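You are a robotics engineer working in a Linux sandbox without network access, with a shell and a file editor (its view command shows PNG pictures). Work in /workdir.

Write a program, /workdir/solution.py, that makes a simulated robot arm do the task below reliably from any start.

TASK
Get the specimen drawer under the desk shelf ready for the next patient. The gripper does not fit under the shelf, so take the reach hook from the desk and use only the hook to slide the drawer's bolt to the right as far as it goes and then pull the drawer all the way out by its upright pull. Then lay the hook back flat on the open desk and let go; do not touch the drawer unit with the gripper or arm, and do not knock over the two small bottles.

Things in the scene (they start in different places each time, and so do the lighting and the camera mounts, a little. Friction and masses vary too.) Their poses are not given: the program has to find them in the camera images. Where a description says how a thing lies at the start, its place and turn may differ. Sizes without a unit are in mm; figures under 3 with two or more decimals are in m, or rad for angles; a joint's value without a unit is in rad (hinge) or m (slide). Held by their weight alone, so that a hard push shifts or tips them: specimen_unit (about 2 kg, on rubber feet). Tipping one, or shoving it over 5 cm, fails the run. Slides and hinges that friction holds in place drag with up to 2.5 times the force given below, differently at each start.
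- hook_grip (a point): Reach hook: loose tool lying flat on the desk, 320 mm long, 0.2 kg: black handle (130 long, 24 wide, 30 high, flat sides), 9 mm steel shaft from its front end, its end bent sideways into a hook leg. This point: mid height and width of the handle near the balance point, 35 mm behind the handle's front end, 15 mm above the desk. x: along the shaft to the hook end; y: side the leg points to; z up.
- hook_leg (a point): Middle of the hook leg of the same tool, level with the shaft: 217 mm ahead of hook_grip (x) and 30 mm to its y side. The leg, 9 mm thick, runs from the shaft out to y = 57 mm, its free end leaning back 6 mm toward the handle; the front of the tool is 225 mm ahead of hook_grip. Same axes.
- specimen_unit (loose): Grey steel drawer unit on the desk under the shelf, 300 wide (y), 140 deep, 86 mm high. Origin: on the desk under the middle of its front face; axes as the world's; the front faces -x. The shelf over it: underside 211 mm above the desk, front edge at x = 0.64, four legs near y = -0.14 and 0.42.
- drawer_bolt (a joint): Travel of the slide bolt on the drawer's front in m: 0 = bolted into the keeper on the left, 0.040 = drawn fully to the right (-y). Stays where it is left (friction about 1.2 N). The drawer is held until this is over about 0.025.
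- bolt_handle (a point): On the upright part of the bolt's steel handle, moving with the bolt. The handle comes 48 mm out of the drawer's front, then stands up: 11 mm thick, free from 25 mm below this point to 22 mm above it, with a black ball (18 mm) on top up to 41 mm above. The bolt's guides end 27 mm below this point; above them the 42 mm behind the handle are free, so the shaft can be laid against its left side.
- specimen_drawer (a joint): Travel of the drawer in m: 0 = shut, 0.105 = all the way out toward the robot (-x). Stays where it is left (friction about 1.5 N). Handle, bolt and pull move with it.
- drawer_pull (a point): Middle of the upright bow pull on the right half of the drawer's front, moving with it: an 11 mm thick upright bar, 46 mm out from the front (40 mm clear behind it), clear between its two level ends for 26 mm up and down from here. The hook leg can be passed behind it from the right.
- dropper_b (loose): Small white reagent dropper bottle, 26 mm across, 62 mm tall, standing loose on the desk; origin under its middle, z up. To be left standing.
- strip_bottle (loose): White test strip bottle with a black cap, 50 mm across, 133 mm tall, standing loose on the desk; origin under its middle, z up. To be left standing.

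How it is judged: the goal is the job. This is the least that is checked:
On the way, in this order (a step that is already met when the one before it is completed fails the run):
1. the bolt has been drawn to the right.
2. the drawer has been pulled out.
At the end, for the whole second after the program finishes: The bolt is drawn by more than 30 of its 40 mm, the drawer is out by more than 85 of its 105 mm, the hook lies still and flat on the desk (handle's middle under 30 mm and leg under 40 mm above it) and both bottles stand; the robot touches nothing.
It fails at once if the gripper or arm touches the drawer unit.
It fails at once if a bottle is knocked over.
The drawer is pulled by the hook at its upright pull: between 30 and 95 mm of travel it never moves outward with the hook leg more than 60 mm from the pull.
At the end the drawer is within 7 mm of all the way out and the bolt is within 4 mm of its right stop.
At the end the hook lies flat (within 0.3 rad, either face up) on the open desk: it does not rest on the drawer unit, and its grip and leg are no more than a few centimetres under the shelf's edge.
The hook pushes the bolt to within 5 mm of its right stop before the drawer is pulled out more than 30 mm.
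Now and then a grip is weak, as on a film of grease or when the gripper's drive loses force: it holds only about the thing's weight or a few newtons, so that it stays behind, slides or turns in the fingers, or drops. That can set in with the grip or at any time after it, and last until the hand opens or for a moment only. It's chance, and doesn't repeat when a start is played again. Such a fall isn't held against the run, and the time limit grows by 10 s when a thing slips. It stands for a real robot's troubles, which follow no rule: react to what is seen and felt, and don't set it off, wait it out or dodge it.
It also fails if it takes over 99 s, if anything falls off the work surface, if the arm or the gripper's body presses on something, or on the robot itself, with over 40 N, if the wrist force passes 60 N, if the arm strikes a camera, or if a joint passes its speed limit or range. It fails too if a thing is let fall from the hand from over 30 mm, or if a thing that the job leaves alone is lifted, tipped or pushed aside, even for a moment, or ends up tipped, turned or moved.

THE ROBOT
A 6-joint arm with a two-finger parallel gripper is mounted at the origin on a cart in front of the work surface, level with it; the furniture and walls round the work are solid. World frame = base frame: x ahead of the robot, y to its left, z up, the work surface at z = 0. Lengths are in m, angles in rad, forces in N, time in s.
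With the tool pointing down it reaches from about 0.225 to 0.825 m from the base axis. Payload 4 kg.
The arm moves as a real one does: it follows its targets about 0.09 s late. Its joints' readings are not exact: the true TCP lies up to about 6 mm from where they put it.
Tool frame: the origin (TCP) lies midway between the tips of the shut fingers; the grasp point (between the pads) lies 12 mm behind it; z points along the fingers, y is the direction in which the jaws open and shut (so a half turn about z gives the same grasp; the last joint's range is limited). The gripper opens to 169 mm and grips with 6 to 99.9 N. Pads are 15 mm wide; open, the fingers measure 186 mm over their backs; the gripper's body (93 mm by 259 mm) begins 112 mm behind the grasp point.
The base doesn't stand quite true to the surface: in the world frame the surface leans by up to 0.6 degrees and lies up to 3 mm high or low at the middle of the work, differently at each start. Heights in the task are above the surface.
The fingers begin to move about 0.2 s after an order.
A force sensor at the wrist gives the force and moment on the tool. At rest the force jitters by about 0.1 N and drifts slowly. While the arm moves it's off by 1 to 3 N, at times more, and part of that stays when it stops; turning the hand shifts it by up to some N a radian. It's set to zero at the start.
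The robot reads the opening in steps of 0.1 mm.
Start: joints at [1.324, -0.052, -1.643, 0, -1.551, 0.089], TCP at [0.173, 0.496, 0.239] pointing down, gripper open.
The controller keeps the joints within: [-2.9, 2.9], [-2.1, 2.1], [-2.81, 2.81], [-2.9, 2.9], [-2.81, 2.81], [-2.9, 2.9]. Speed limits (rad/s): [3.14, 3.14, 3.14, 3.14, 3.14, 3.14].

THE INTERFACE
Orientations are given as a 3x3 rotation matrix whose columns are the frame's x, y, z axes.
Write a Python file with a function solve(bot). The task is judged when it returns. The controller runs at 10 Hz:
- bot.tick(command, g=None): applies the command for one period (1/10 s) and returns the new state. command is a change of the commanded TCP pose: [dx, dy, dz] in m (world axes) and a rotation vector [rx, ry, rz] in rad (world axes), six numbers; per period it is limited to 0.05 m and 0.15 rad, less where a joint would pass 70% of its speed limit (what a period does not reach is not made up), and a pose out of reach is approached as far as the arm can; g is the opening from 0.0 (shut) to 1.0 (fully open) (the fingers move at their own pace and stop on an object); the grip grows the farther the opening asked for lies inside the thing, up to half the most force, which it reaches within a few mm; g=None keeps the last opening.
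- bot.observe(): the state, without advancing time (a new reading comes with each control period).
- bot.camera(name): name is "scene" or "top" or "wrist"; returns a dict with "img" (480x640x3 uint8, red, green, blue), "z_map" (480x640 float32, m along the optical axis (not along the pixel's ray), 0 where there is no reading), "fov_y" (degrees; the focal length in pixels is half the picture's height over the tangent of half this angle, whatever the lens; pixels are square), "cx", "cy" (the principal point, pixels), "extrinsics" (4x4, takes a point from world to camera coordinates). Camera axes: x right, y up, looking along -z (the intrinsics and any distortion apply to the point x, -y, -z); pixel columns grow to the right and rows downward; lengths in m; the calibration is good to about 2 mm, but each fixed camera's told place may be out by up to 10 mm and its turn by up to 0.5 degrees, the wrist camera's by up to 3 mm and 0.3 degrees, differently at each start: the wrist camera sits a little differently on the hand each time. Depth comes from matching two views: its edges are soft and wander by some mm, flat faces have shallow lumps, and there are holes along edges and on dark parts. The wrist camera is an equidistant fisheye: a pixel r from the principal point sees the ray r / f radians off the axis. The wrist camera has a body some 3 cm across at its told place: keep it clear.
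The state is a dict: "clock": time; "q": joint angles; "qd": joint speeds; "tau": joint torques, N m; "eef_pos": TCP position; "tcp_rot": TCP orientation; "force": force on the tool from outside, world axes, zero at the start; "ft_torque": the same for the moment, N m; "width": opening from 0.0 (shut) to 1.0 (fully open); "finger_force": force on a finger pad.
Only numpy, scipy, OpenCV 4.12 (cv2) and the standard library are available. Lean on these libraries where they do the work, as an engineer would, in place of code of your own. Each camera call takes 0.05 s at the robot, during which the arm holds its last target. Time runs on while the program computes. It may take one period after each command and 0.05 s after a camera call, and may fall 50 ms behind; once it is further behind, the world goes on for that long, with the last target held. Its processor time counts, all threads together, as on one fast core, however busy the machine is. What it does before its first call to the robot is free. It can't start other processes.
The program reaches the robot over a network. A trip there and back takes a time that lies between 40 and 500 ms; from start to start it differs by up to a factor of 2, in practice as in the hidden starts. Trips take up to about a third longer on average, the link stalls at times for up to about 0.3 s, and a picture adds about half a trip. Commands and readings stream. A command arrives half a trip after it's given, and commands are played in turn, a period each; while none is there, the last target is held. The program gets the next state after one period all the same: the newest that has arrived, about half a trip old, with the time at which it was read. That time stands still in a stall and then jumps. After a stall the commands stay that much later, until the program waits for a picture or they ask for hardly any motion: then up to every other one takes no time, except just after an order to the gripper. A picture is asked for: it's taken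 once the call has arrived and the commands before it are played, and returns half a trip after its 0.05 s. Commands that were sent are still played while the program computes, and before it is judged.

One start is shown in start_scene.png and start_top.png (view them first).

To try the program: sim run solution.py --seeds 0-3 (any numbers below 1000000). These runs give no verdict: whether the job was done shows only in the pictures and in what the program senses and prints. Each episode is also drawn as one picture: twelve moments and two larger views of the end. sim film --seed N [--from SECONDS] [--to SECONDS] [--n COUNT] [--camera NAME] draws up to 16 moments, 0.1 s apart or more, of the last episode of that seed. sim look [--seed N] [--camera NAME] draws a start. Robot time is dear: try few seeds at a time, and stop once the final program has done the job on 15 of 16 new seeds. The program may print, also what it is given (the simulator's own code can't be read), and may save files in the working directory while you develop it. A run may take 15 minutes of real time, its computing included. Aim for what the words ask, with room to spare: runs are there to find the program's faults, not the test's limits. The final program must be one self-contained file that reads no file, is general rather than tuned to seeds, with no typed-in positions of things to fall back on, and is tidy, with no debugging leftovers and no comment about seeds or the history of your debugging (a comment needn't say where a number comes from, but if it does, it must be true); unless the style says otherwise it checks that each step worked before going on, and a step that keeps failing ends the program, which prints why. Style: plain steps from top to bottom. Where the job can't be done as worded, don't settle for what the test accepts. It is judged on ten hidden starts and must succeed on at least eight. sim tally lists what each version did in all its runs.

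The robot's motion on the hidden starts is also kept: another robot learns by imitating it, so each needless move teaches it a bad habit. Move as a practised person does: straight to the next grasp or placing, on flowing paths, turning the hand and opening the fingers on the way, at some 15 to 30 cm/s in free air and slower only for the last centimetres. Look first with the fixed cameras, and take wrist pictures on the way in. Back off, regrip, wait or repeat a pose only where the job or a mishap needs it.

View /workdir/start_scene.png

View /workdir/start_top.png

```bash
cd /workdir; ls -la; sim --help; sim run --help; sim look --help; sim film --help; nproc; python3 -c "import matplotlib; print(matplotlib.__version__)"; python3 -c "import scipy,numpy;print(scipy.__version__,numpy.__version__)"
```

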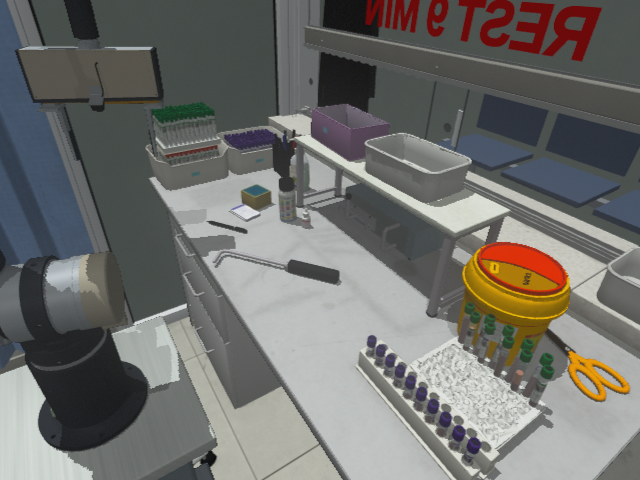

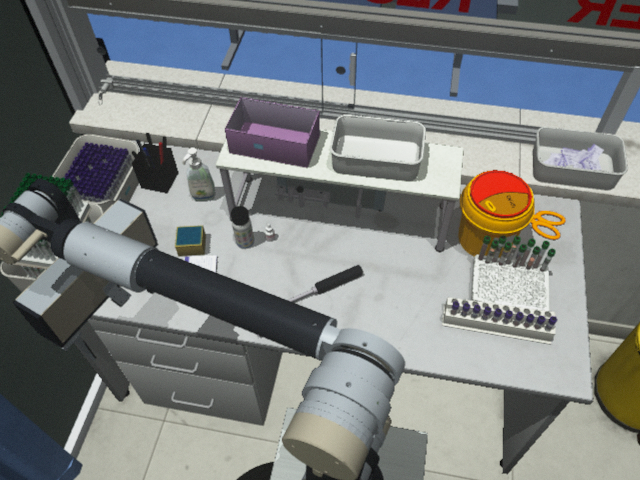

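```text
total 924
drwxr-xr-x  3 agent agent   4096 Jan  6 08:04 .
drwxr-xr-x 23 root  root    4096 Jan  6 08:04 ..
drwxr-xr-x  2 agent agent   4096 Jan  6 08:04 pics
-rw-r--r--  1 agent agent 420500 Jan  1  1970 start_scene.png
-rw-r--r--  1 agent agent 511677 Jan  1  1970 start_top.png
usage: sim [-h] {run,look,film,tally} ...

positional arguments:
  {run,look,film,tally}

options:
  -h, --help            show this help message and exit
usage: sim run [-h] [--seeds SEEDS] [--film] program

positional arguments:
  program

options:
  -h, --help     show this help message and exit
  --seeds SEEDS
  --film
usage: sim look [-h] [--seed SEED] [--camera CAMERA]

options:
  -h, --help       show this help message and exit
  --seed SEED
  --camera CAMERA
usage: sim film [-h] [--seed SEED] [--from START] [--to STOP] [--n N]
                [--camera CAMERA]

options:
  -h, --help       show this help message and exit
  --seed SEED
  --from START
  --to STOP
  --n N
  --camera CAMERA
4
1.16.1 2.3.5
Traceback (most recent call last):
  File "<string>", line 1, in <module>
    import matplotlib; print(matplotlib.__version__)
    ^^^^^^^^^^^^^^^^^
ModuleNotFoundError: No module named 'matplotlib'
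```

```bash
cd /workdir; mkdir -p data; cat > cap.py <<'E'
import numpy as np, pickle, time, os
def solve(bot):
    d={'s':bot.observe()}
    for n in ('scene','top','wrist'):
        d[n]=bot.camera(n); print(n,bot.observe()['clock'])
    k=len([f for f in os.listdir('data') if f.startswith('c')])
    pickle.dump(d,open('data/c%d_%d.pkl'%(k,os.getpid()),'wb'))
    print(k,os.getpid(),d['s'])
    for n in ('scene','top','wrist'):
        print(n,{a:b for a,b in d[n].items() if a not in('img','z_map')}, np.linalg.inv(d[n]['extrinsics'])[:3,3])
E
time sim run cap.py --seeds 0-5; ls data pics
```

```text
seed 0: ran (2.75 s)
  peaks (forces smoothed over 0.04 s; joint_speed as a share of its limit): {'wrist_N': 0.08, 'joint_speed': 0.0}
  printed:
    scene 0.325
    top 0.8417
    wrist 1.2833
    3 870 {'clock': 0.0, 'q': array([ 1.32352911, -0.04999651, -1.64531173,  0.00353215, -1.54919863,
            0.08873294]), 'qd': array([ 8.15497334e-04, -5.90343672e-06, -2.25692563e-03, -6.02541752e-04,
           -9.67098272e-04,  3.33669212e-04]), 'tau': array([  1.77315595, -20.76766368,  22.07900473,  -1.33652956,
            -0.08553061,   0.09577358]), 'eef_pos': array([0.17172648, 0.49578223, 0.23586349]), 'tcp_rot': array([[ 0.32978378,  0.94404742, -0.00413885],
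           [ 0.94405099, -0.32979365, -0.00196788],
           [-0.00322274, -0.00325831, -0.9999895 ]]), 'force': array([0., 0., 0.]), 'ft_torque': array([-4.97363228e-05, -6.99805952e-04,  4.23319898e-04]), 'finger_force': 0.0, 'width': 1.0002365744026496}
    scene {'fov_y': 62.69684762024602, 'cx': 317.1759905746987, 'cy': 236.4053570007698, 'extrinsics': array([[ 0.8244943 , -0.56484027, -0.03412647, -0.36029433],
           [ 0.3242398 ,  0.42214371,  0.84655965, -0.29479131],
           [-0.46376471, -0.70904876,  0.53119878, -0.67874364],
           [ 0.        ,  0.        ,  0.        ,  1.        ]])} [ 0.07786635 -0.56032679  0.59781065]
    top {'fov_y': 43.07057041596076, 'cx': 322.1341423057118, 'cy': 250.14024951353798, 'extrinsics': array([[ 0.18159811, -0.98336899, -0.00274976,  0.05718383],
           [ 0.80266859,  0.14661169,  0.57812468, -0.5183661 ],
           [-0.56810673, -0.1071935 ,  0.8159438 , -1.23021274],
           [ 0.        ,  0.        ,  0.        ,  1.        ]])} [-2.93200434e-01  3.60526270e-04  1.30362194e+00]
    wrist {'fov_y': 65.70646984690485, 'cx': 320.00433027916296, 'cy': 243.33312291723348, 'extrinsics': array([[ 0.94432659, -0.3290006 , -0.00242878,  0.01397734],
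           [ 0.31935063,  0.91835403, -0.23375426, -0.48066906],
           [ 0.07913577,  0.21996473,  0.97229268, -0.58757786],
           [ 0.        ,  0.        ,  0.        ,  1.        ]])} [0.18680122 0.57526933 0.45897316]
seed 1: ran (2.37 s)
  peaks (forces smoothed over 0.04 s; joint_speed as a share of its limit): {'wrist_N': 0.07, 'joint_speed': 0.0}
  printed:
    scene 0.2583
    top 0.5917
    wrist 0.9333
    0 874 {'clock': 0.0, 'q': array([ 1.3252781 , -0.05001845, -1.64532479,  0.00347641, -1.54920612,
            0.08769184]), 'qd': array([-0.00028421,  0.00097169, -0.00166798,  0.00025871,  0.00192811,
            0.00142873]), 'tau': array([-1.69124195e-01, -2.04964965e+01,  2.21331769e+01, -1.33872681e+00,
           -2.92160699e-02,  9.04043862e-03]), 'eef_pos': array([0.17087826, 0.49606858, 0.23587073]), 'tcp_rot': array([[ 0.32714737,  0.94496452, -0.00408101],
           [ 0.94496787, -0.32715712, -0.00198732],
           [-0.00321308, -0.00320628, -0.9999897 ]]), 'force': array([0., 0., 0.]), 'ft_torque': array([0.00811115, 0.00540712, 0.00305637]), 'finger_force': 0.0, 'width': 1.0002365744026496}
    scene {'fov_y': 62.69684762024602, 'cx': 317.1759905746987, 'cy': 236.4053570007698, 'extrinsics': array([[ 0.82611313, -0.56342021, -0.00973445, -0.37989094],
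           [ 0.30946128,  0.43917449,  0.8434213 , -0.30283894],
           [-0.47092548, -0.69977384,  0.53716455, -0.65173638],
           [ 0.        ,  0.        ,  0.        ,  1.        ]])} [ 0.10063055 -0.53710716  0.60181246]
    top {'fov_y': 43.07057041596076, 'cx': 322.1341423057118, 'cy': 250.14024951353798, 'extrinsics': array([[ 0.16072788, -0.98683361, -0.01805496,  0.06891267],
           [ 0.82232753,  0.12377307,  0.55538965, -0.48568029],
           [-0.54584245, -0.10411369,  0.83139423, -1.23875877],
           [ 0.        ,  0.        ,  0.        ,  1.        ]])} [-2.87855038e-01 -8.52263502e-04  1.30088291e+00]
    wrist {'fov_y': 65.70646984690485, 'cx': 320.00433027916296, 'cy': 243.33312291723348, 'extrinsics': array([[ 0.94514959, -0.32662914, -0.00237854,  0.01338159],
           [ 0.31705664,  0.91915225, -0.23373967, -0.48066696],
           [ 0.07853243,  0.22016482,  0.97229631, -0.58758477],
           [ 0.        ,  0.        ,  0.        ,  1.        ]])} [0.18589551 0.57554243 0.45898739]
seed 2: ran (2.28 s)
  peaks (forces smoothed over 0.04 s; joint_speed as a share of its limit): {'wrist_N': 0.02, 'joint_speed': 0.0}
  printed:
    scene 0.275
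    top 0.5833
    wrist 0.8917
    1 872 {'clock': 0.0, 'q': array([ 1.32373708, -0.05252495, -1.64327426,  0.00354918, -1.54920294,
            0.08876025]), 'qd': array([ 0.00036604, -0.00067556,  0.00097462,  0.00068782,  0.00160869,
           -0.00118784]), 'tau': array([  1.67153027, -24.94183226,  26.60929615,  -1.33739285,
            -0.07339931,   0.09004893]), 'eef_pos': array([0.17181578, 0.49660811, 0.23829372]), 'tcp_rot': array([[ 0.32961461,  0.94411068, -0.0030394 ],
           [ 0.94411465, -0.32960808,  0.00245848],
           [ 0.00131927, -0.0036799 , -0.99999236]]), 'force': array([0., 0., 0.]), 'ft_torque': array([-0.00012452,  0.00117837,  0.0008886 ]), 'finger_force': 0.0, 'width': 1.0002365744026496}
    scene {'fov_y': 62.69684762024602, 'cx': 317.1759905746987, 'cy': 236.4053570007698, 'extrinsics': array([[ 8.30481809e-01, -5.57045526e-01, -4.96093103e-04,
            -3.69426802e-01],
           [ 2.98369985e-01,  4.44078104e-01,  8.44849093e-01,
            -2.77829298e-01],
           [-4.70399104e-01, -7.01779823e-01,  5.35004452e-01,
            -6.78020560e-01],
           [ 0.00000000e+00,  0.00000000e+00,  0.00000000e+00,
             1.00000000e+00]])} [ 0.0707579  -0.55823079  0.59728458]
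    top {'fov_y': 43.07057041596076, 'cx': 322.1341423057118, 'cy': 250.14024951353798, 'extrinsics': array([[ 0.16283703, -0.9863259 , -0.02540314,  0.06438032],
           [ 0.81041022,  0.11901988,  0.57364584, -0.50496298],
           [-0.56277827, -0.11399775,  0.81870943, -1.26141023],
           [ 0.        ,  0.        ,  0.        ,  1.        ]])} [-0.3111506  -0.02019732  1.32403383]
    wrist {'fov_y': 65.70646984690485, 'cx': 320.00433027916296, 'cy': 243.33312291723348, 'extrinsics': array([[ 0.94431859, -0.32902015, -0.0028551 ,  0.01418091],
           [ 0.31964065,  0.91938789, -0.22925044, -0.48253823],
           [ 0.07805296,  0.21557284,  0.97336329, -0.58807516],
           [ 0.        ,  0.        ,  0.        ,  1.        ]])} [0.18674854 0.57507864 0.46182916]
seed 3: ran (2.75 s)
  peaks (forces smoothed over 0.04 s; joint_speed as a share of its limit): {'wrist_N': 0.02, 'joint_speed': 0.0}
  printed:
    scene 0.35
    top 0.8167
    wrist 1.25
    2 876 {'clock': 0.0, 'q': array([ 1.32385996, -0.04999716, -1.64327767,  0.00360867, -1.54917897,
            0.08897079]), 'qd': array([-0.0004562 ,  0.00086542,  0.00059587,  0.00112281, -0.0004628 ,
           -0.00065437]), 'tau': array([  1.86704735, -20.78213849,  26.6053752 ,  -1.32083207,
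            -0.06418489,   0.03223821]), 'eef_pos': array([0.17173623, 0.49665094, 0.23696538]), 'tcp_rot': array([[ 3.29698681e-01,  9.44078924e-01, -3.71022706e-03],
           [ 9.44085472e-01, -3.29700804e-01,  4.14908210e-05],
           [-1.18409423e-03, -3.51645093e-03, -9.99993116e-01]]), 'force': array([0., 0., 0.]), 'ft_torque': array([-0.00638546,  0.00100014,  0.00486779]), 'finger_force': 0.0, 'width': 1.0002365744026496}
    scene {'fov_y': 62.69684762024602, 'cx': 317.1759905746987, 'cy': 236.4053570007698, 'extrinsics': array([[ 0.84724723, -0.53029361,  0.03099718, -0.37161028],
           [ 0.25795413,  0.46173965,  0.84867907, -0.27745451],
           [-0.46436171, -0.71104514,  0.52799907, -0.66700643],
           [ 0.        ,  0.        ,  0.        ,  1.        ]])} [ 0.07668407 -0.54322249  0.59916748]
    top {'fov_y': 43.07057041596076, 'cx': 322.1341423057118, 'cy': 250.14024951353798, 'extrinsics': array([[ 0.18897305, -0.98197632, -0.0034205 ,  0.04781844],
           [ 0.80492411,  0.15290374,  0.57333902, -0.50165744],
           [-0.56248233, -0.11109887,  0.8193111 , -1.24777961],
           [ 0.        ,  0.        ,  0.        ,  1.        ]])} [-0.30709421 -0.01496503  1.31010303]
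    wrist {'fov_y': 65.70646984690485, 'cx': 320.00433027916296, 'cy': 243.33312291723348, 'extrinsics': array([[ 0.94427218, -0.32915468, -0.00269317,  0.0142566 ],
           [ 0.31960969,  0.91878545, -0.23169582, -0.48197646],
           [ 0.07873821,  0.21792315,  0.97278456, -0.58792755],
           [ 0.        ,  0.        ,  0.        ,  1.        ]])} [0.1868746  0.57564861 0.46029331]
seed 4: ran (2.46 s)
  peaks (forces smoothed over 0.04 s; joint_speed as a share of its limit): {'wrist_N': 0.07, 'joint_speed': 0.0}
  printed:
    scene 0.275
    top 0.7167
    wrist 1.0667
    4 909 {'clock': 0.0, 'q': array([ 1.32527172, -0.05002101, -1.64532218,  0.00349552, -1.54920668,
            0.08874193]), 'qd': array([-2.47227387e-04,  7.74177450e-04, -9.87546098e-04, -7.91204401e-05,
           -6.89019747e-04,  6.32252211e-04]), 'tau': array([ 6.10221694e-04, -2.04847887e+01,  2.21302096e+01, -1.33450237e+00,
           -3.65946968e-02,  9.08091679e-02]), 'eef_pos': array([0.17087437, 0.49607009, 0.23587251]), 'tcp_rot': array([[ 0.3281459 ,  0.94461816, -0.00409843],
           [ 0.94462159, -0.32815568, -0.00197817],
           [-0.00321354, -0.00322234, -0.99998964]]), 'force': array([0., 0., 0.]), 'ft_torque': array([ 0.00113273, -0.00211858,  0.00991393]), 'finger_force': 0.0, 'width': 1.0002365744026496}
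    scene {'fov_y': 62.69684762024602, 'cx': 317.1759905746987, 'cy': 236.4053570007698, 'extrinsics': array([[ 0.82752503, -0.56142466, -0.00216118, -0.37311354],
           [ 0.32021451,  0.46881876,  0.82320814, -0.29933213],
           [-0.46115615, -0.68191738,  0.56773558, -0.67697243],
           [ 0.        ,  0.        ,  0.        ,  1.        ]])} [ 0.09242128 -0.53078189  0.62994761]
    top {'fov_y': 43.07057041596076, 'cx': 322.1341423057118, 'cy': 250.14024951353798, 'extrinsics': array([[ 0.14120446, -0.98983741, -0.01682828,  0.06085276],
           [ 0.81373843,  0.10636854,  0.57141535, -0.50659538],
           [-0.56381829, -0.09438022,  0.82048846, -1.22670356],
           [ 0.        ,  0.        ,  0.        ,  1.        ]])} [-0.28799446 -0.0016564   1.29699653]
    wrist {'fov_y': 65.70646984690485, 'cx': 320.00433027916296, 'cy': 243.33312291723348, 'extrinsics': array([[ 0.94478806, -0.3276733 , -0.0023929 ,  0.01396931],
           [ 0.31806868,  0.91880178, -0.23374261, -0.48066615],
           [ 0.07878981,  0.22007612,  0.97229556, -0.58758545],
           [ 0.        ,  0.        ,  0.        ,  1.        ]])} [0.18598255 0.57552781 0.45898799]
seed 5: ran (2.75 s)
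  peaks (forces smoothed over 0.04 s; joint_speed as a share of its limit): {'wrist_N': 0.03, 'joint_speed': 0.0}
  printed:
    scene 0.4583
    top 0.8833
    wrist 1.325
    5 912 {'clock': 0.0, 'q': array([ 1.32348509, -0.05252707, -1.64533544,  0.00352799, -1.54919656,
            0.08873719]), 'qd': array([ 3.58196723e-04,  1.51391742e-03, -8.08852236e-04, -1.31301434e-03,
            2.52404257e-04,  6.91980004e-05]), 'tau': array([  1.89136795, -24.98424539,  22.10241907,  -1.33492033,
            -0.07636967,   0.09614632]), 'eef_pos': array([0.17174631, 0.49576015, 0.2371736 ]), 'tcp_rot': array([[ 3.29830483e-01,  9.44033610e-01, -3.52073935e-03],
           [ 9.44039898e-01, -3.29830950e-01,  4.63837477e-04],
           [-7.23370636e-04, -3.47670616e-03, -9.99993695e-01]]), 'force': array([0., 0., 0.]), 'ft_torque': array([-0.00954107, -0.0033557 , -0.00081399]), 'finger_force': 0.0, 'width': 1.0002365744026496}
    scene {'fov_y': 62.69684762024602, 'cx': 317.1759905746987, 'cy': 236.4053570007698, 'extrinsics': array([[ 0.81610609, -0.57763795, -0.01747133, -0.36765307],
           [ 0.30895816,  0.41055828,  0.8578967 , -0.31624864],
           [-0.48838069, -0.70553264,  0.51352507, -0.63693969],
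           [ 0.        ,  0.        ,  0.        ,  1.        ]])} [ 0.08668246 -0.53191361  0.59196978]
    top {'fov_y': 43.07057041596076, 'cx': 322.1341423057118, 'cy': 250.14024951353798, 'extrinsics': array([[ 0.15794189, -0.98727724, -0.01838504,  0.05910968],
           [ 0.80553229,  0.11805357,  0.58067296, -0.50590287],
           [-0.57111478, -0.10652233,  0.8139293 , -1.25692878],
           [ 0.        ,  0.        ,  0.        ,  1.        ]])} [-0.31966539 -0.01580971  1.31790202]
    wrist {'fov_y': 65.70646984690485, 'cx': 320.00433027916296, 'cy': 243.33312291723348, 'extrinsics': array([[ 0.94431781, -0.32902407, -0.00265046,  0.01404687],
           [ 0.31952302,  0.9189126 , -0.23131078, -0.4812285 ],
           [ 0.07854236,  0.21758401,  0.9728763 , -0.58771499],
           [ 0.        ,  0.        ,  0.        ,  1.        ]])} [0.1866594  0.57470607 0.46049787]
6 run
data:
c0_874.pkl
c1_872.pkl
c2_876.pkl
c3_870.pkl
c4_909.pkl
c5_912.pkl

pics:

real	0m27.103s
user	0m0.045s
sys	0m0.014s
```

```bash
cd /workdir; cat > dev.py <<'E'
import numpy as np, cv2, pickle, glob
def cloud(c, fish=False):
    h,w=c['z_map'].shape; f=h/2/np.tan(np.radians(c['fov_y'])/2)
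    u,v=np.meshgrid(np.arange(w),np.arange(h)); x=(u-c['cx'])/f; y=(v-c['cy'])/f
    if fish:
        r=np.hypot(x,y)+1e-9; k=np.tan(r)/r; x=x*k; y=y*k
    z=c['z_map']; P=np.stack([x*z,-y*z,-z],-1); T=np.linalg.inv(c['extrinsics'])
    W=P@T[:3,:3].T+T[:3,3]; W[z<=0]=np.nan
    return W
def ortho(W,img,ax,lim,res,mask,order):
    P=W[mask]; C=img[mask]; o=np.argsort(order(P)); P=P[o];C=C[o]
    H=int((lim[1]-lim[0])/res); Wd=int((lim[3]-lim[2])/res)
    out=np.zeros((H,Wd,3),np.uint8); out[:]=(60,0,60)
    r=((lim[1]-P[:,ax[0]])/res).astype(int); c=((lim[3]-P[:,ax[1]])/res).astype(int)
    for a in (0,1):
      for b in (0,1):
        k=(r>=0)&(r<H-1)&(c>=0)&(c<Wd-1); out[r[k]+a,c[k]+b]=C[k]
    return out
def jet(a,lo,hi):
    o=cv2.applyColorMap(np.clip(np.nan_to_num((a-lo)/(hi-lo))*255,0,255).astype(np.uint8),cv2.COLORMAP_TURBO)[...,::-1].copy(); o[np.isnan(a)]=0; return o
def save(n,im): cv2.imwrite(n,np.ascontiguousarray(im[...,::-1]))
E
cat > v.py <<'E'
from dev import *
D=[pickle.load(open(f,'rb')) for f in sorted(glob.glob('data/c*'))]
save('a.png',np.vstack([np.hstack([d['scene']['img'] for d in D[i:i+3]]) for i in (0,3)]))
save('b.png',np.vstack([np.hstack([d['top']['img'] for d in D[i:i+3]]) for i in (0,3)]))
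d=D[0];rows=[]
for n,sl in (('scene',np.s_[150:310,200:460]),('top',np.s_[160:320,200:460])):
    W=cloud(d[n]); im=(255*(d[n]['img']/255.)**.6).astype(np.uint8)
    rows.append(cv2.resize(np.hstack([im[sl],jet(W[...,2],-.01,.1)[sl],jet(W[...,0],.65,.85)[sl]]),None,fx=2.5,fy=2.5,interpolation=0))
save('c.png',np.vstack(rows)); save('d.png',d['wrist']['img'])
E
python3 v.py; find run 6 -type f | head -20
```

View /workdir/a.png

View /workdir/b.png

View /workdir/c.png

View /workdir/d.png

```text
find: ‘run’: No such file or directory
find: ‘6’: No such file or directory
```

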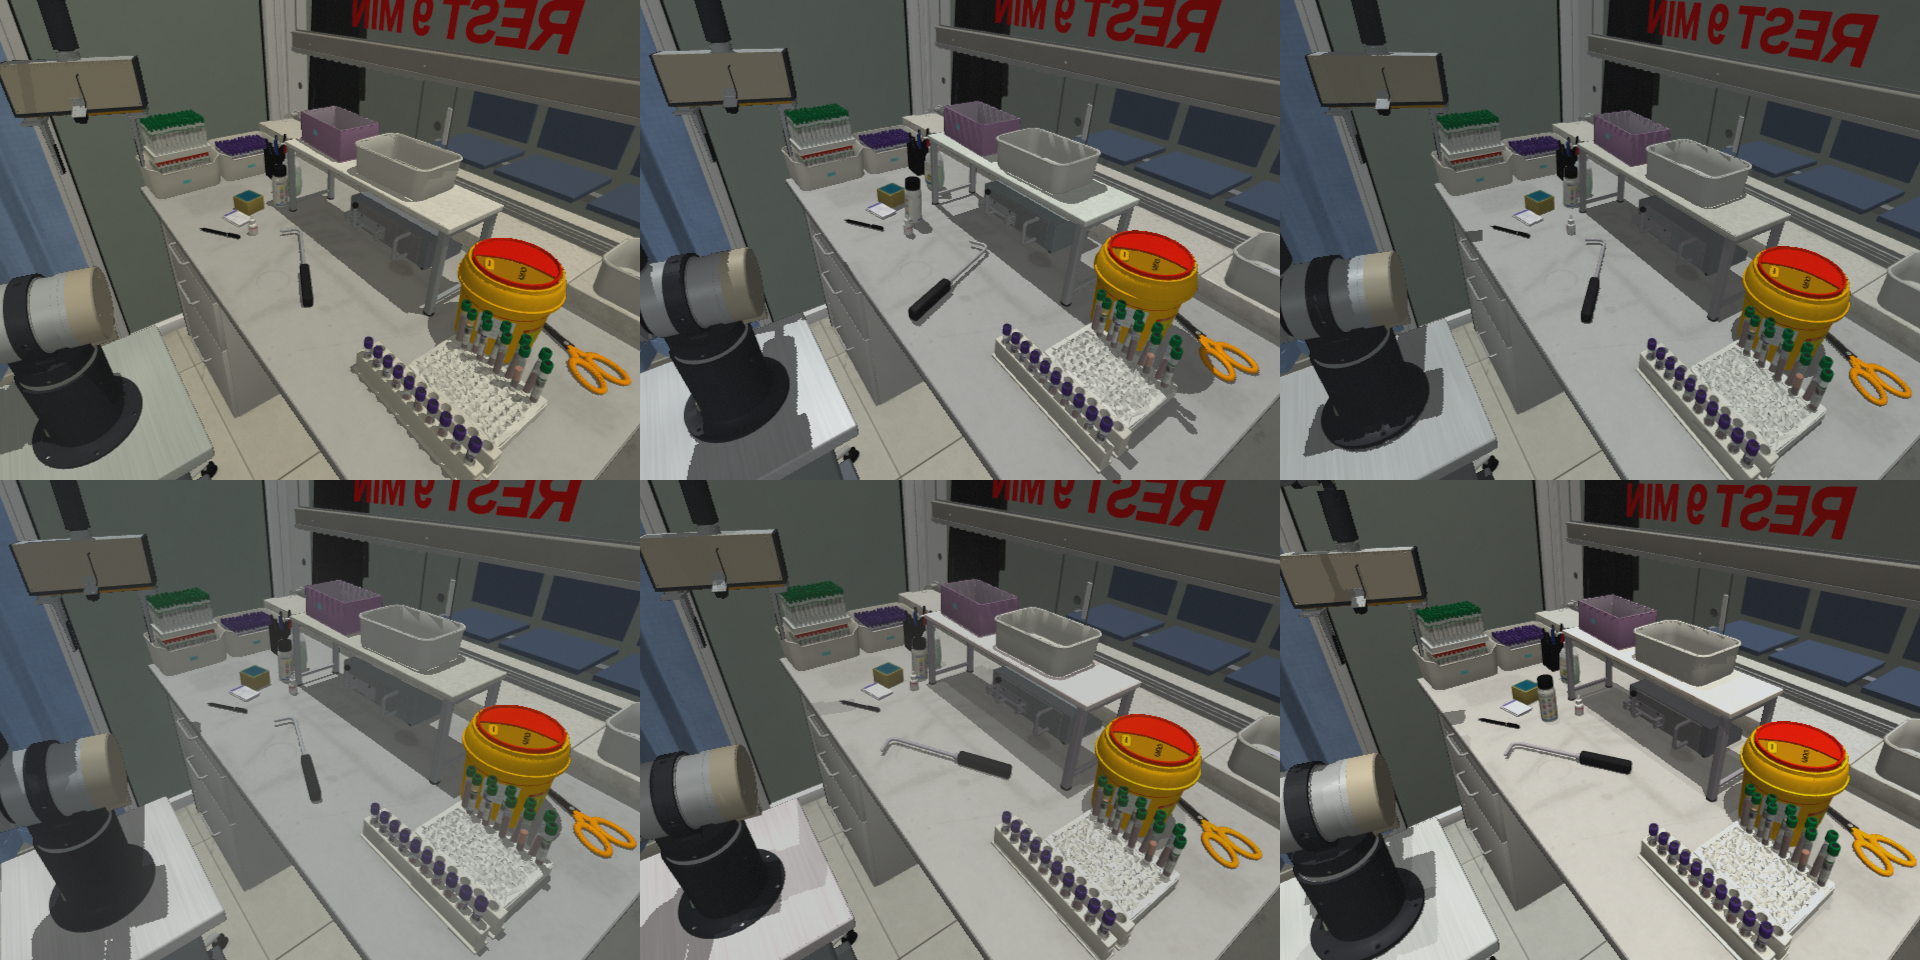

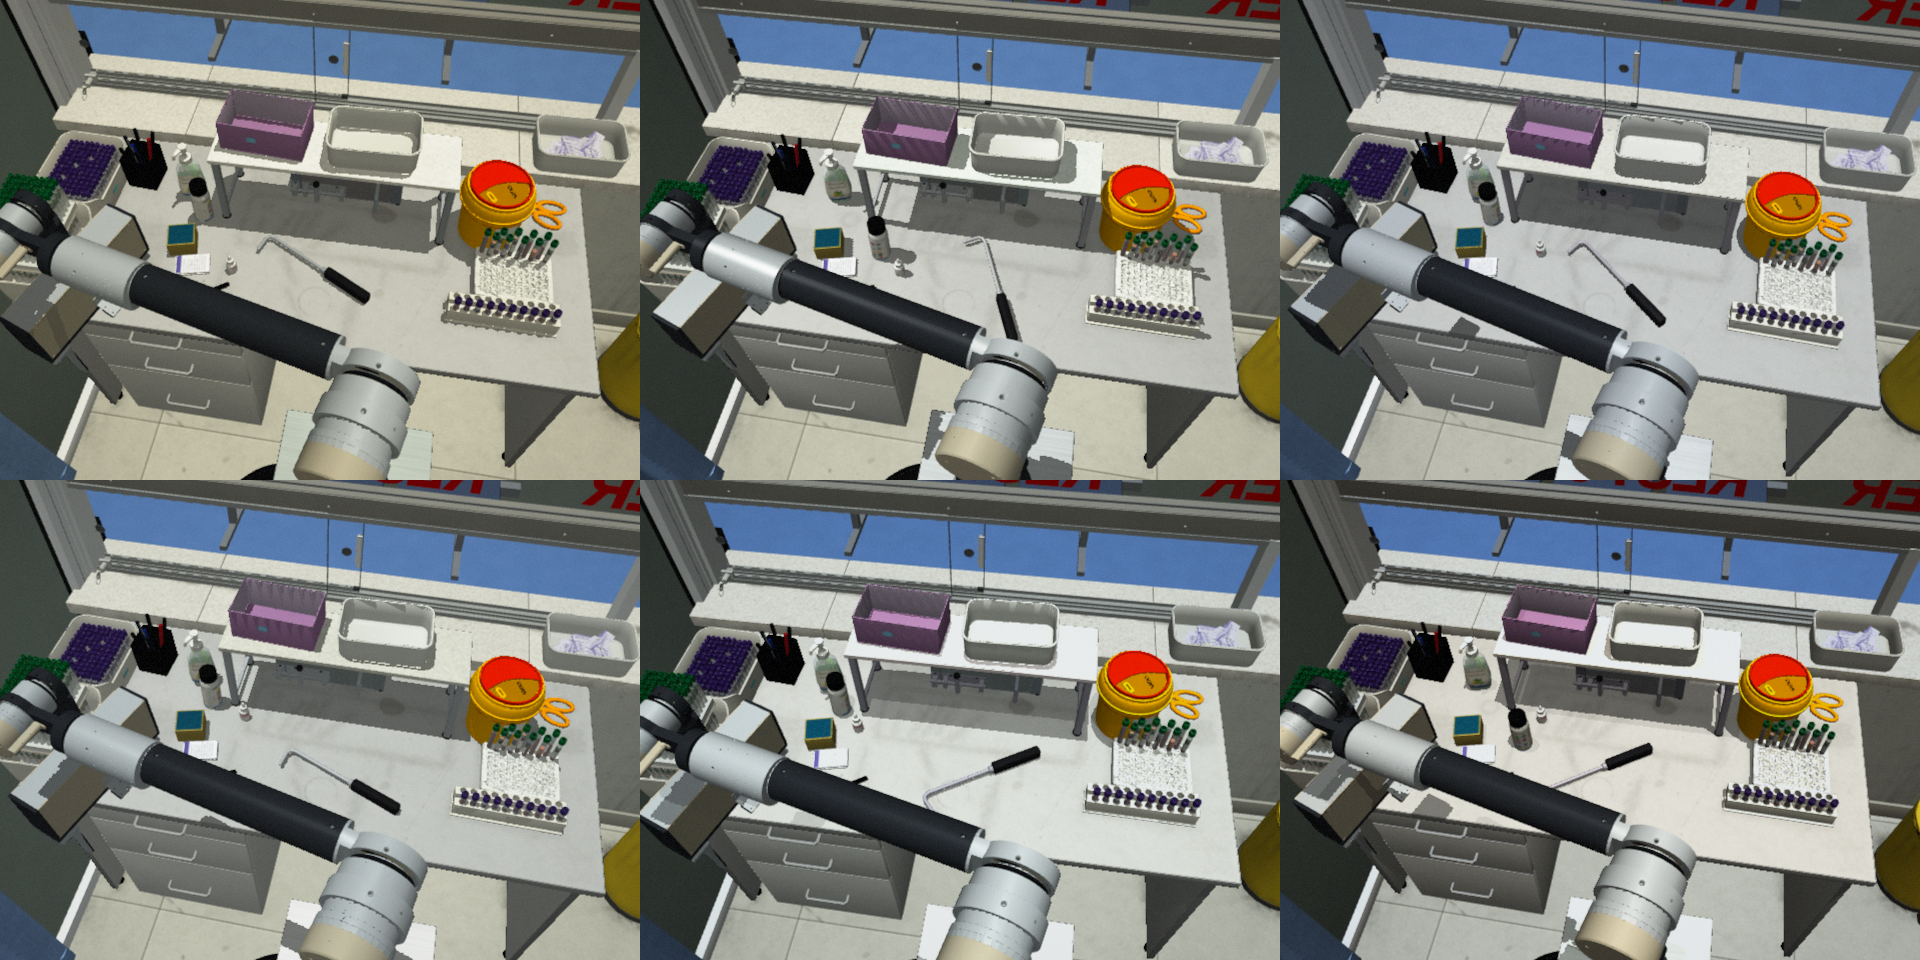

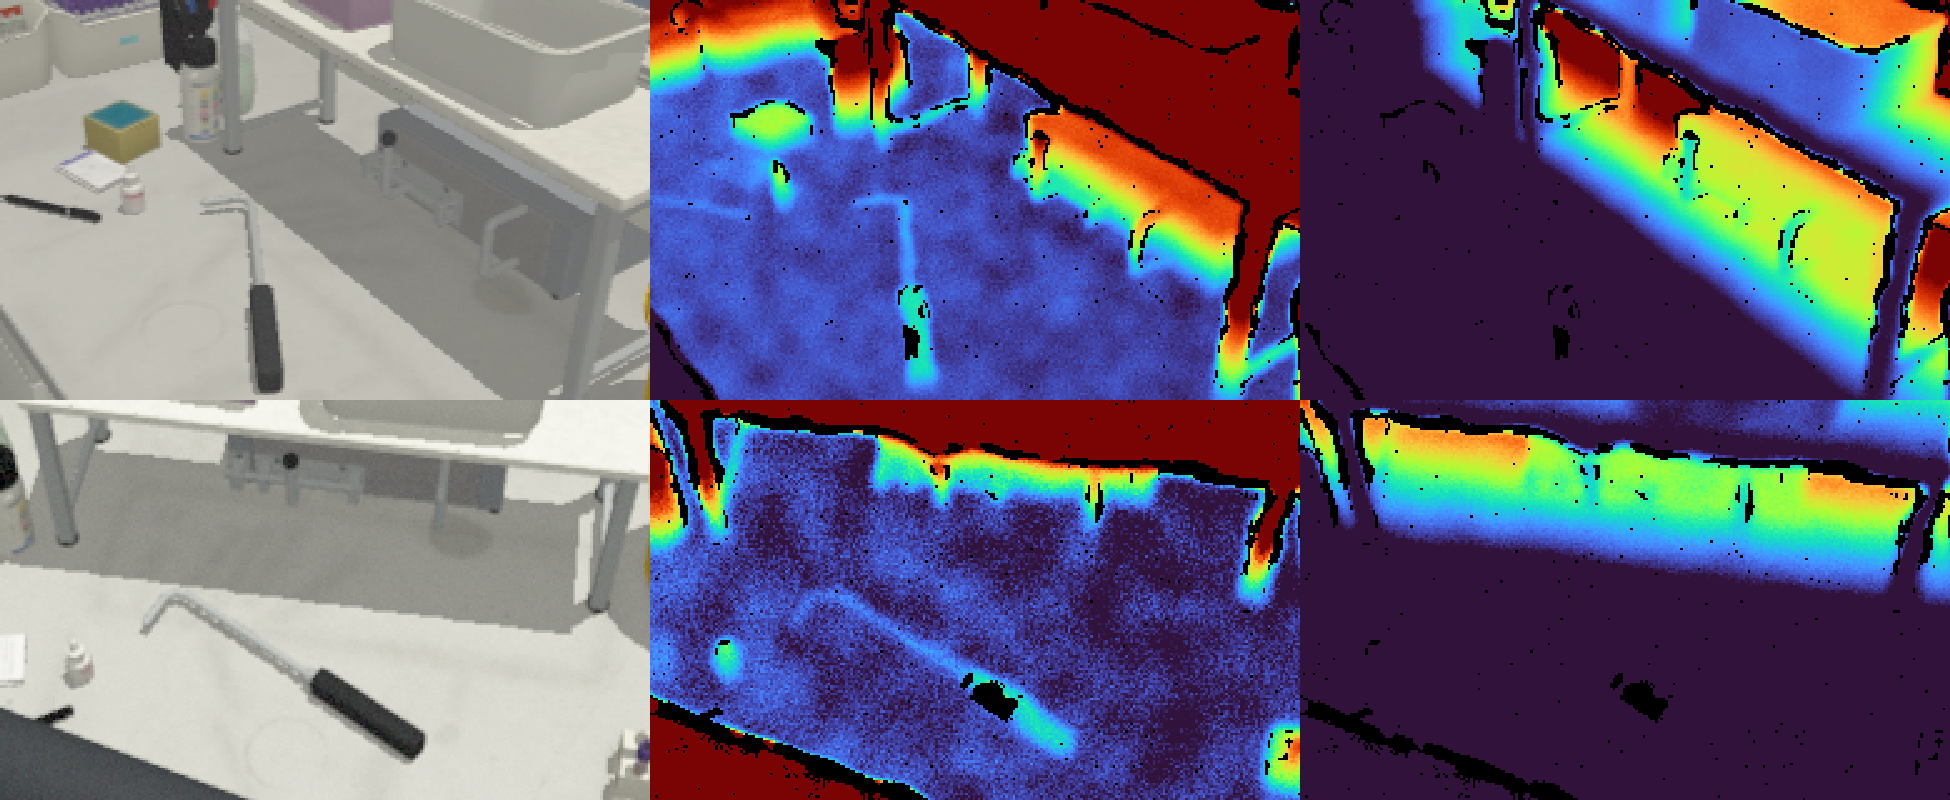

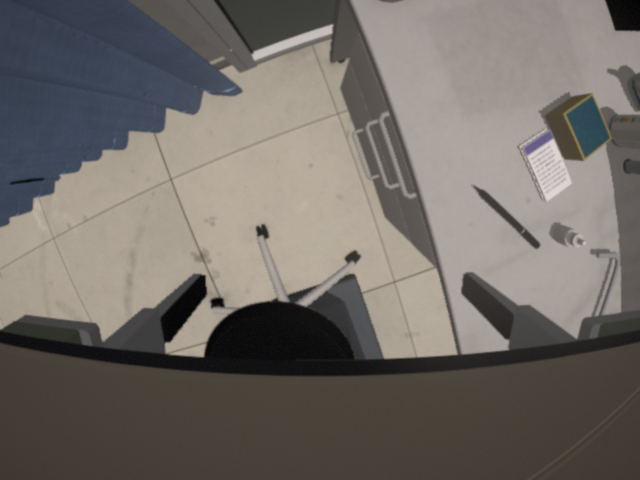

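```bash
cd /workdir; cat > v.py <<'E'
from dev import *
D=[pickle.load(open(f,'rb')) for f in sorted(glob.glob('data/c*'))]
rows=[]
for d in D[:6]:
    W=cloud(d['scene']); im=d['scene']['img']
    m=(W[...,2]>-.02)&(W[...,2]<.19)
    rows.append(ortho(W,jet(W[...,2],-.01,.13),(0,1),(.2,.95,-.35,.6),.0015,m,lambda P:P[:,2]))
save('a.png',np.vstack([np.hstack(rows[:3]),np.hstack(rows[3:])]))
rows=[]
for d in D[:6]:
    W=cloud(d['scene']); im=d['scene']['img']
    m=(W[...,2]>.012)&(W[...,2]<.12)&(W[...,0]>.66)
    a=ortho(W,jet(W[...,2],0,.12),(0,1),(.68,.84,-.1,.35),.0007,m,lambda P:P[:,2])
    b=ortho(W,jet(W[...,0],.7,.82),(2,1),(-.01,.13,-.1,.35),.0007,m,lambda P:-P[:,0])
    rows.append(np.vstack([a,b]))
save('b.png',np.vstack([np.hstack(rows[:3]),np.hstack(rows[3:])]))
rows=[]
for d in D[:6]:
    im=d['scene']['img'][175:275,325:455].astype(float); im=np.clip((im-im.min())/(np.percentile(im,80)-im.min()),0,1)*255
    rows.append(cv2.resize(im.astype(np.uint8),None,fx=5,fy=5,interpolation=cv2.INTER_CUBIC))
save('c.png',np.vstack([np.hstack(rows[:3]),np.hstack(rows[3:])]))
d=D[0]; T=np.eye(4);T[:3,:3]=d['s']['tcp_rot'];T[:3,3]=d['s']['eef_pos']; print(np.linalg.inv(T)@np.linalg.inv(d['wrist']['extrinsics']))
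E
python3 v.py
```

View /workdir/a.png

View /workdir/b.png

View /workdir/c.png

```text
[[ 5.56802986e-04  9.73044610e-01  2.30616297e-01  7.92961955e-02]
 [ 9.99999501e-01 -3.50490433e-04 -9.35579504e-04 -1.25250480e-02]
 [-8.29531788e-04  2.30616703e-01 -9.73044320e-01 -2.23333582e-01]
 [ 0.00000000e+00  0.00000000e+00  0.00000000e+00  1.00000000e+00]]
```

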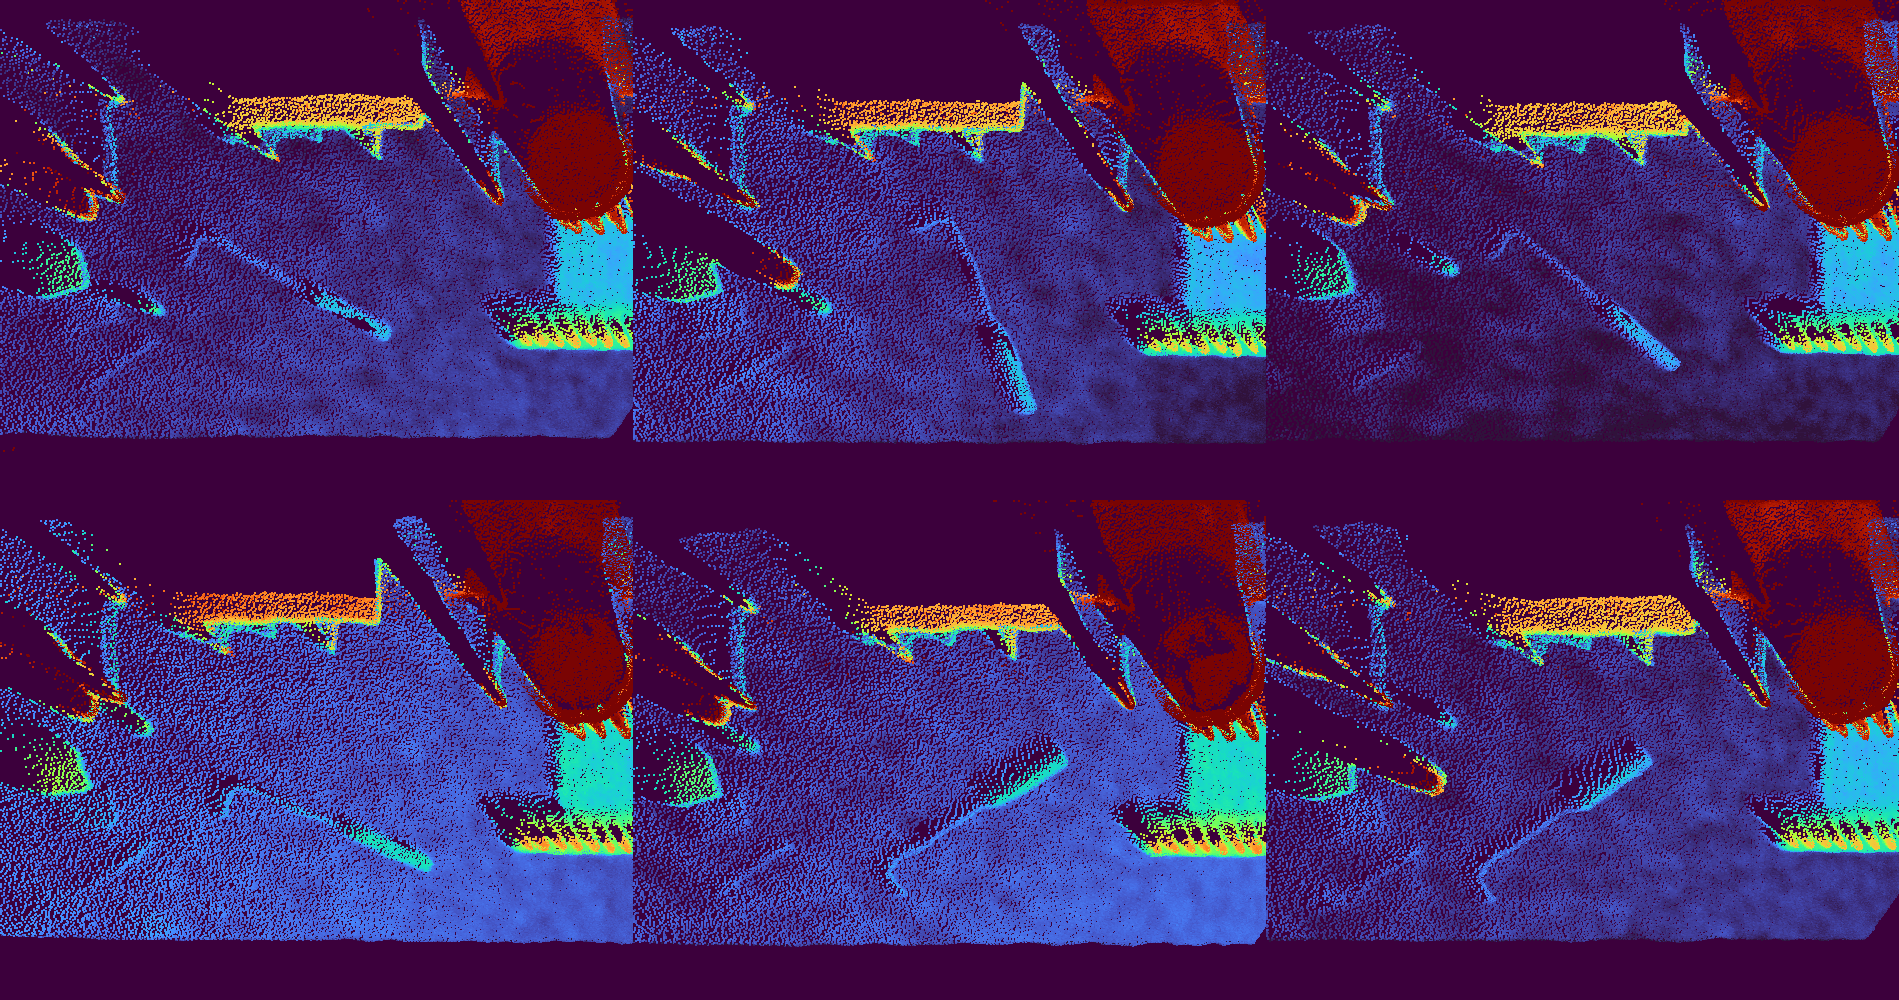

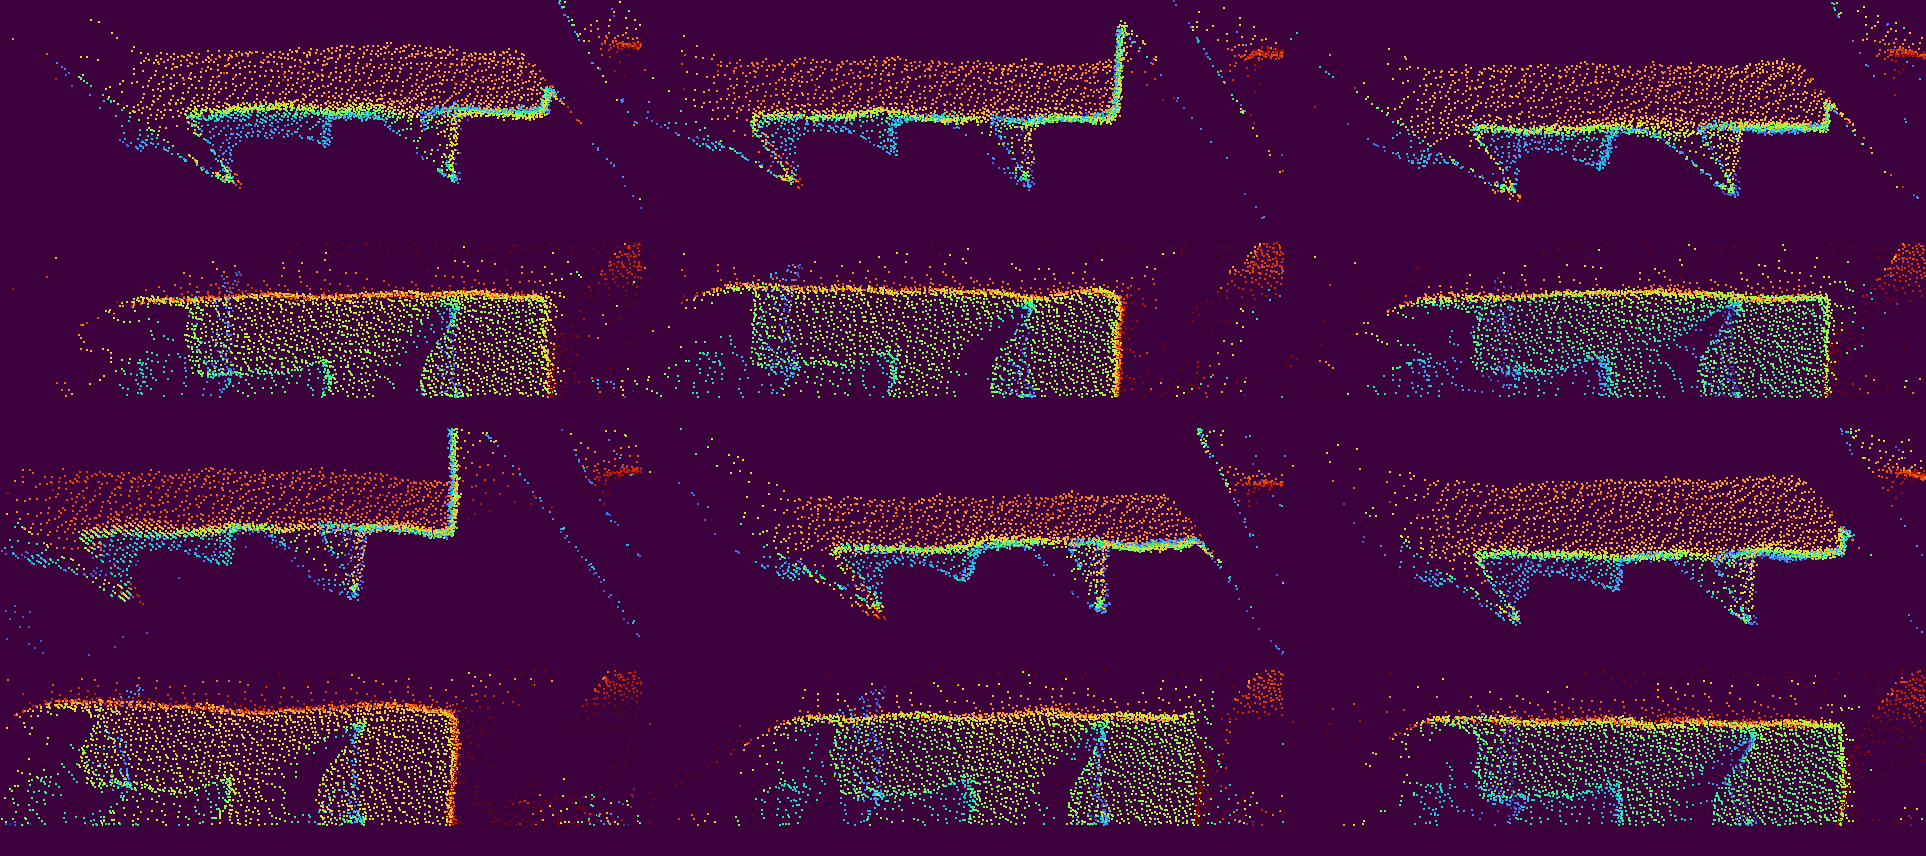

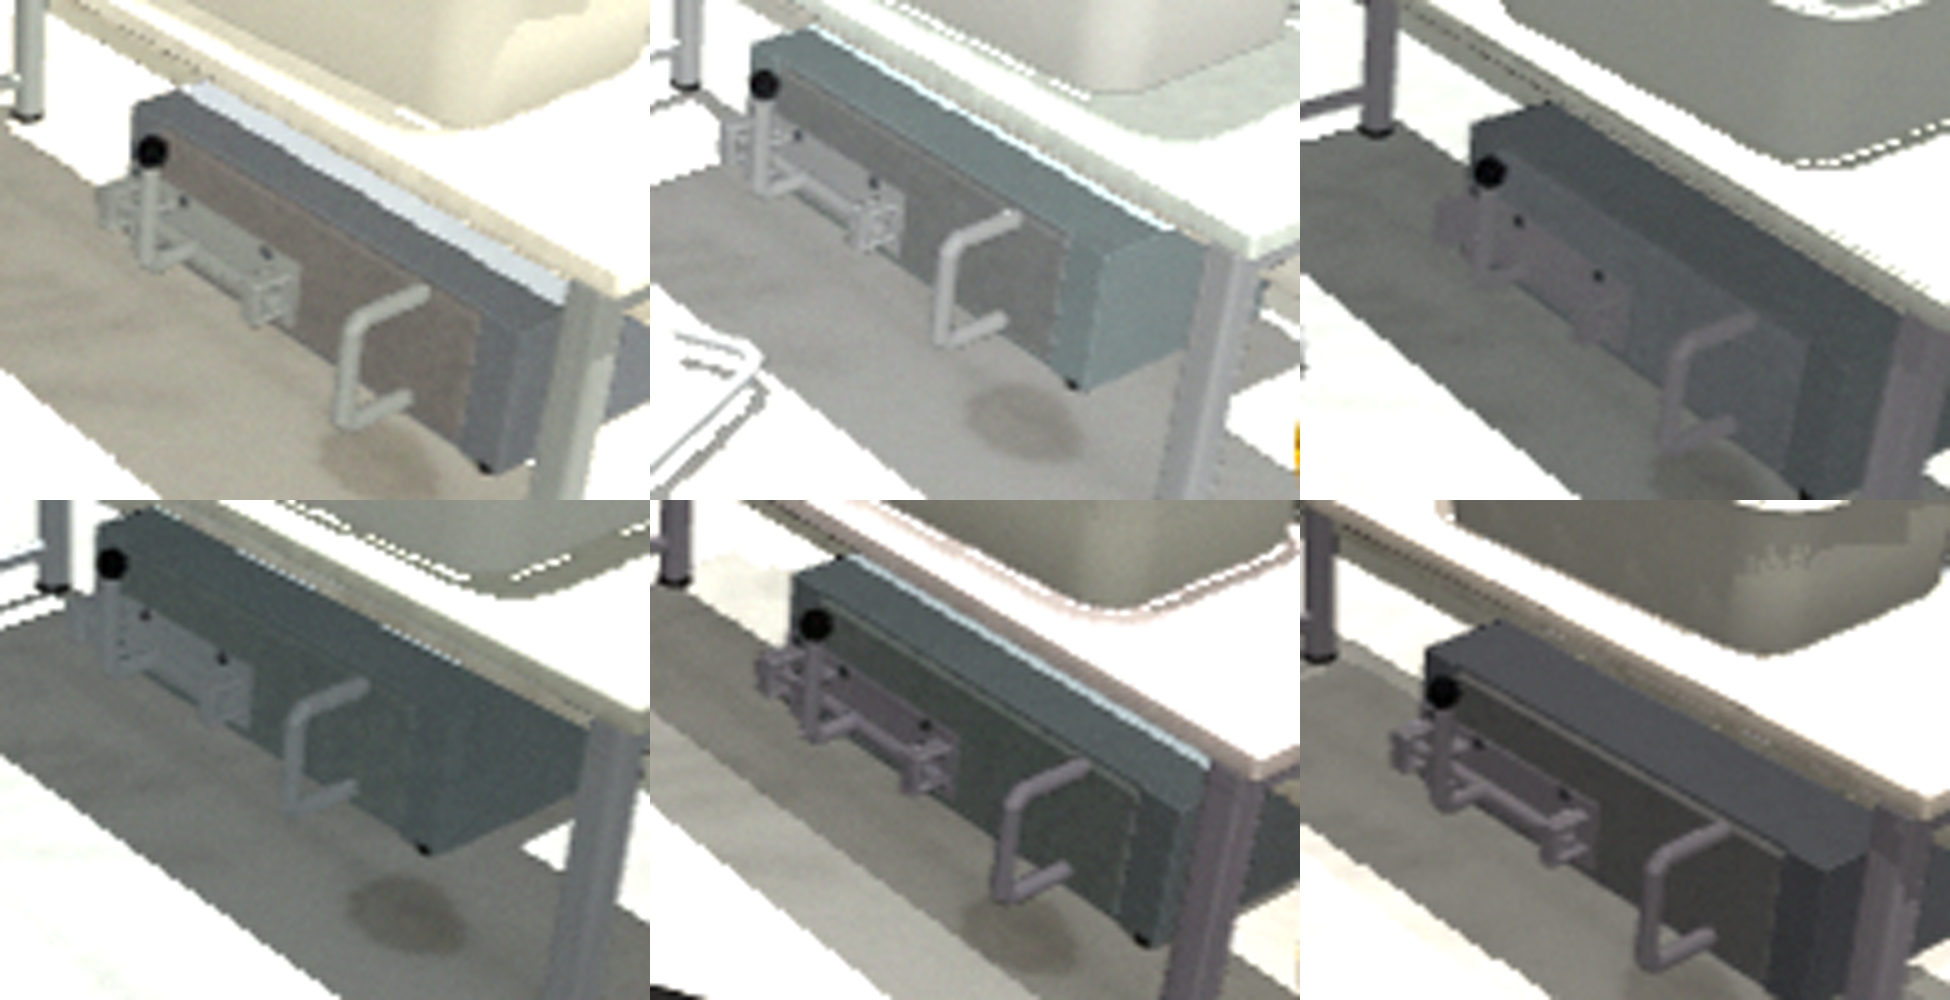

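```bash
cd /workdir; for s in $(seq 6 29); do sim look --seed $s --camera scene; done | tail -3; ls pics | head -40
```

```text
picture: /workdir/pics/look_22.png
picture: /workdir/pics/look_23.png
picture: /workdir/pics/look_24.png
look_1.png
look_10.png
look_11.png
look_12.png
look_13.png
look_14.png
look_15.png
look_16.png
look_17.png
look_18.png
look_19.png
look_2.png
look_20.png
look_21.png
look_22.png
look_23.png
look_24.png
look_3.png
look_4.png
look_5.png
look_6.png
look_7.png
look_8.png
look_9.png
```

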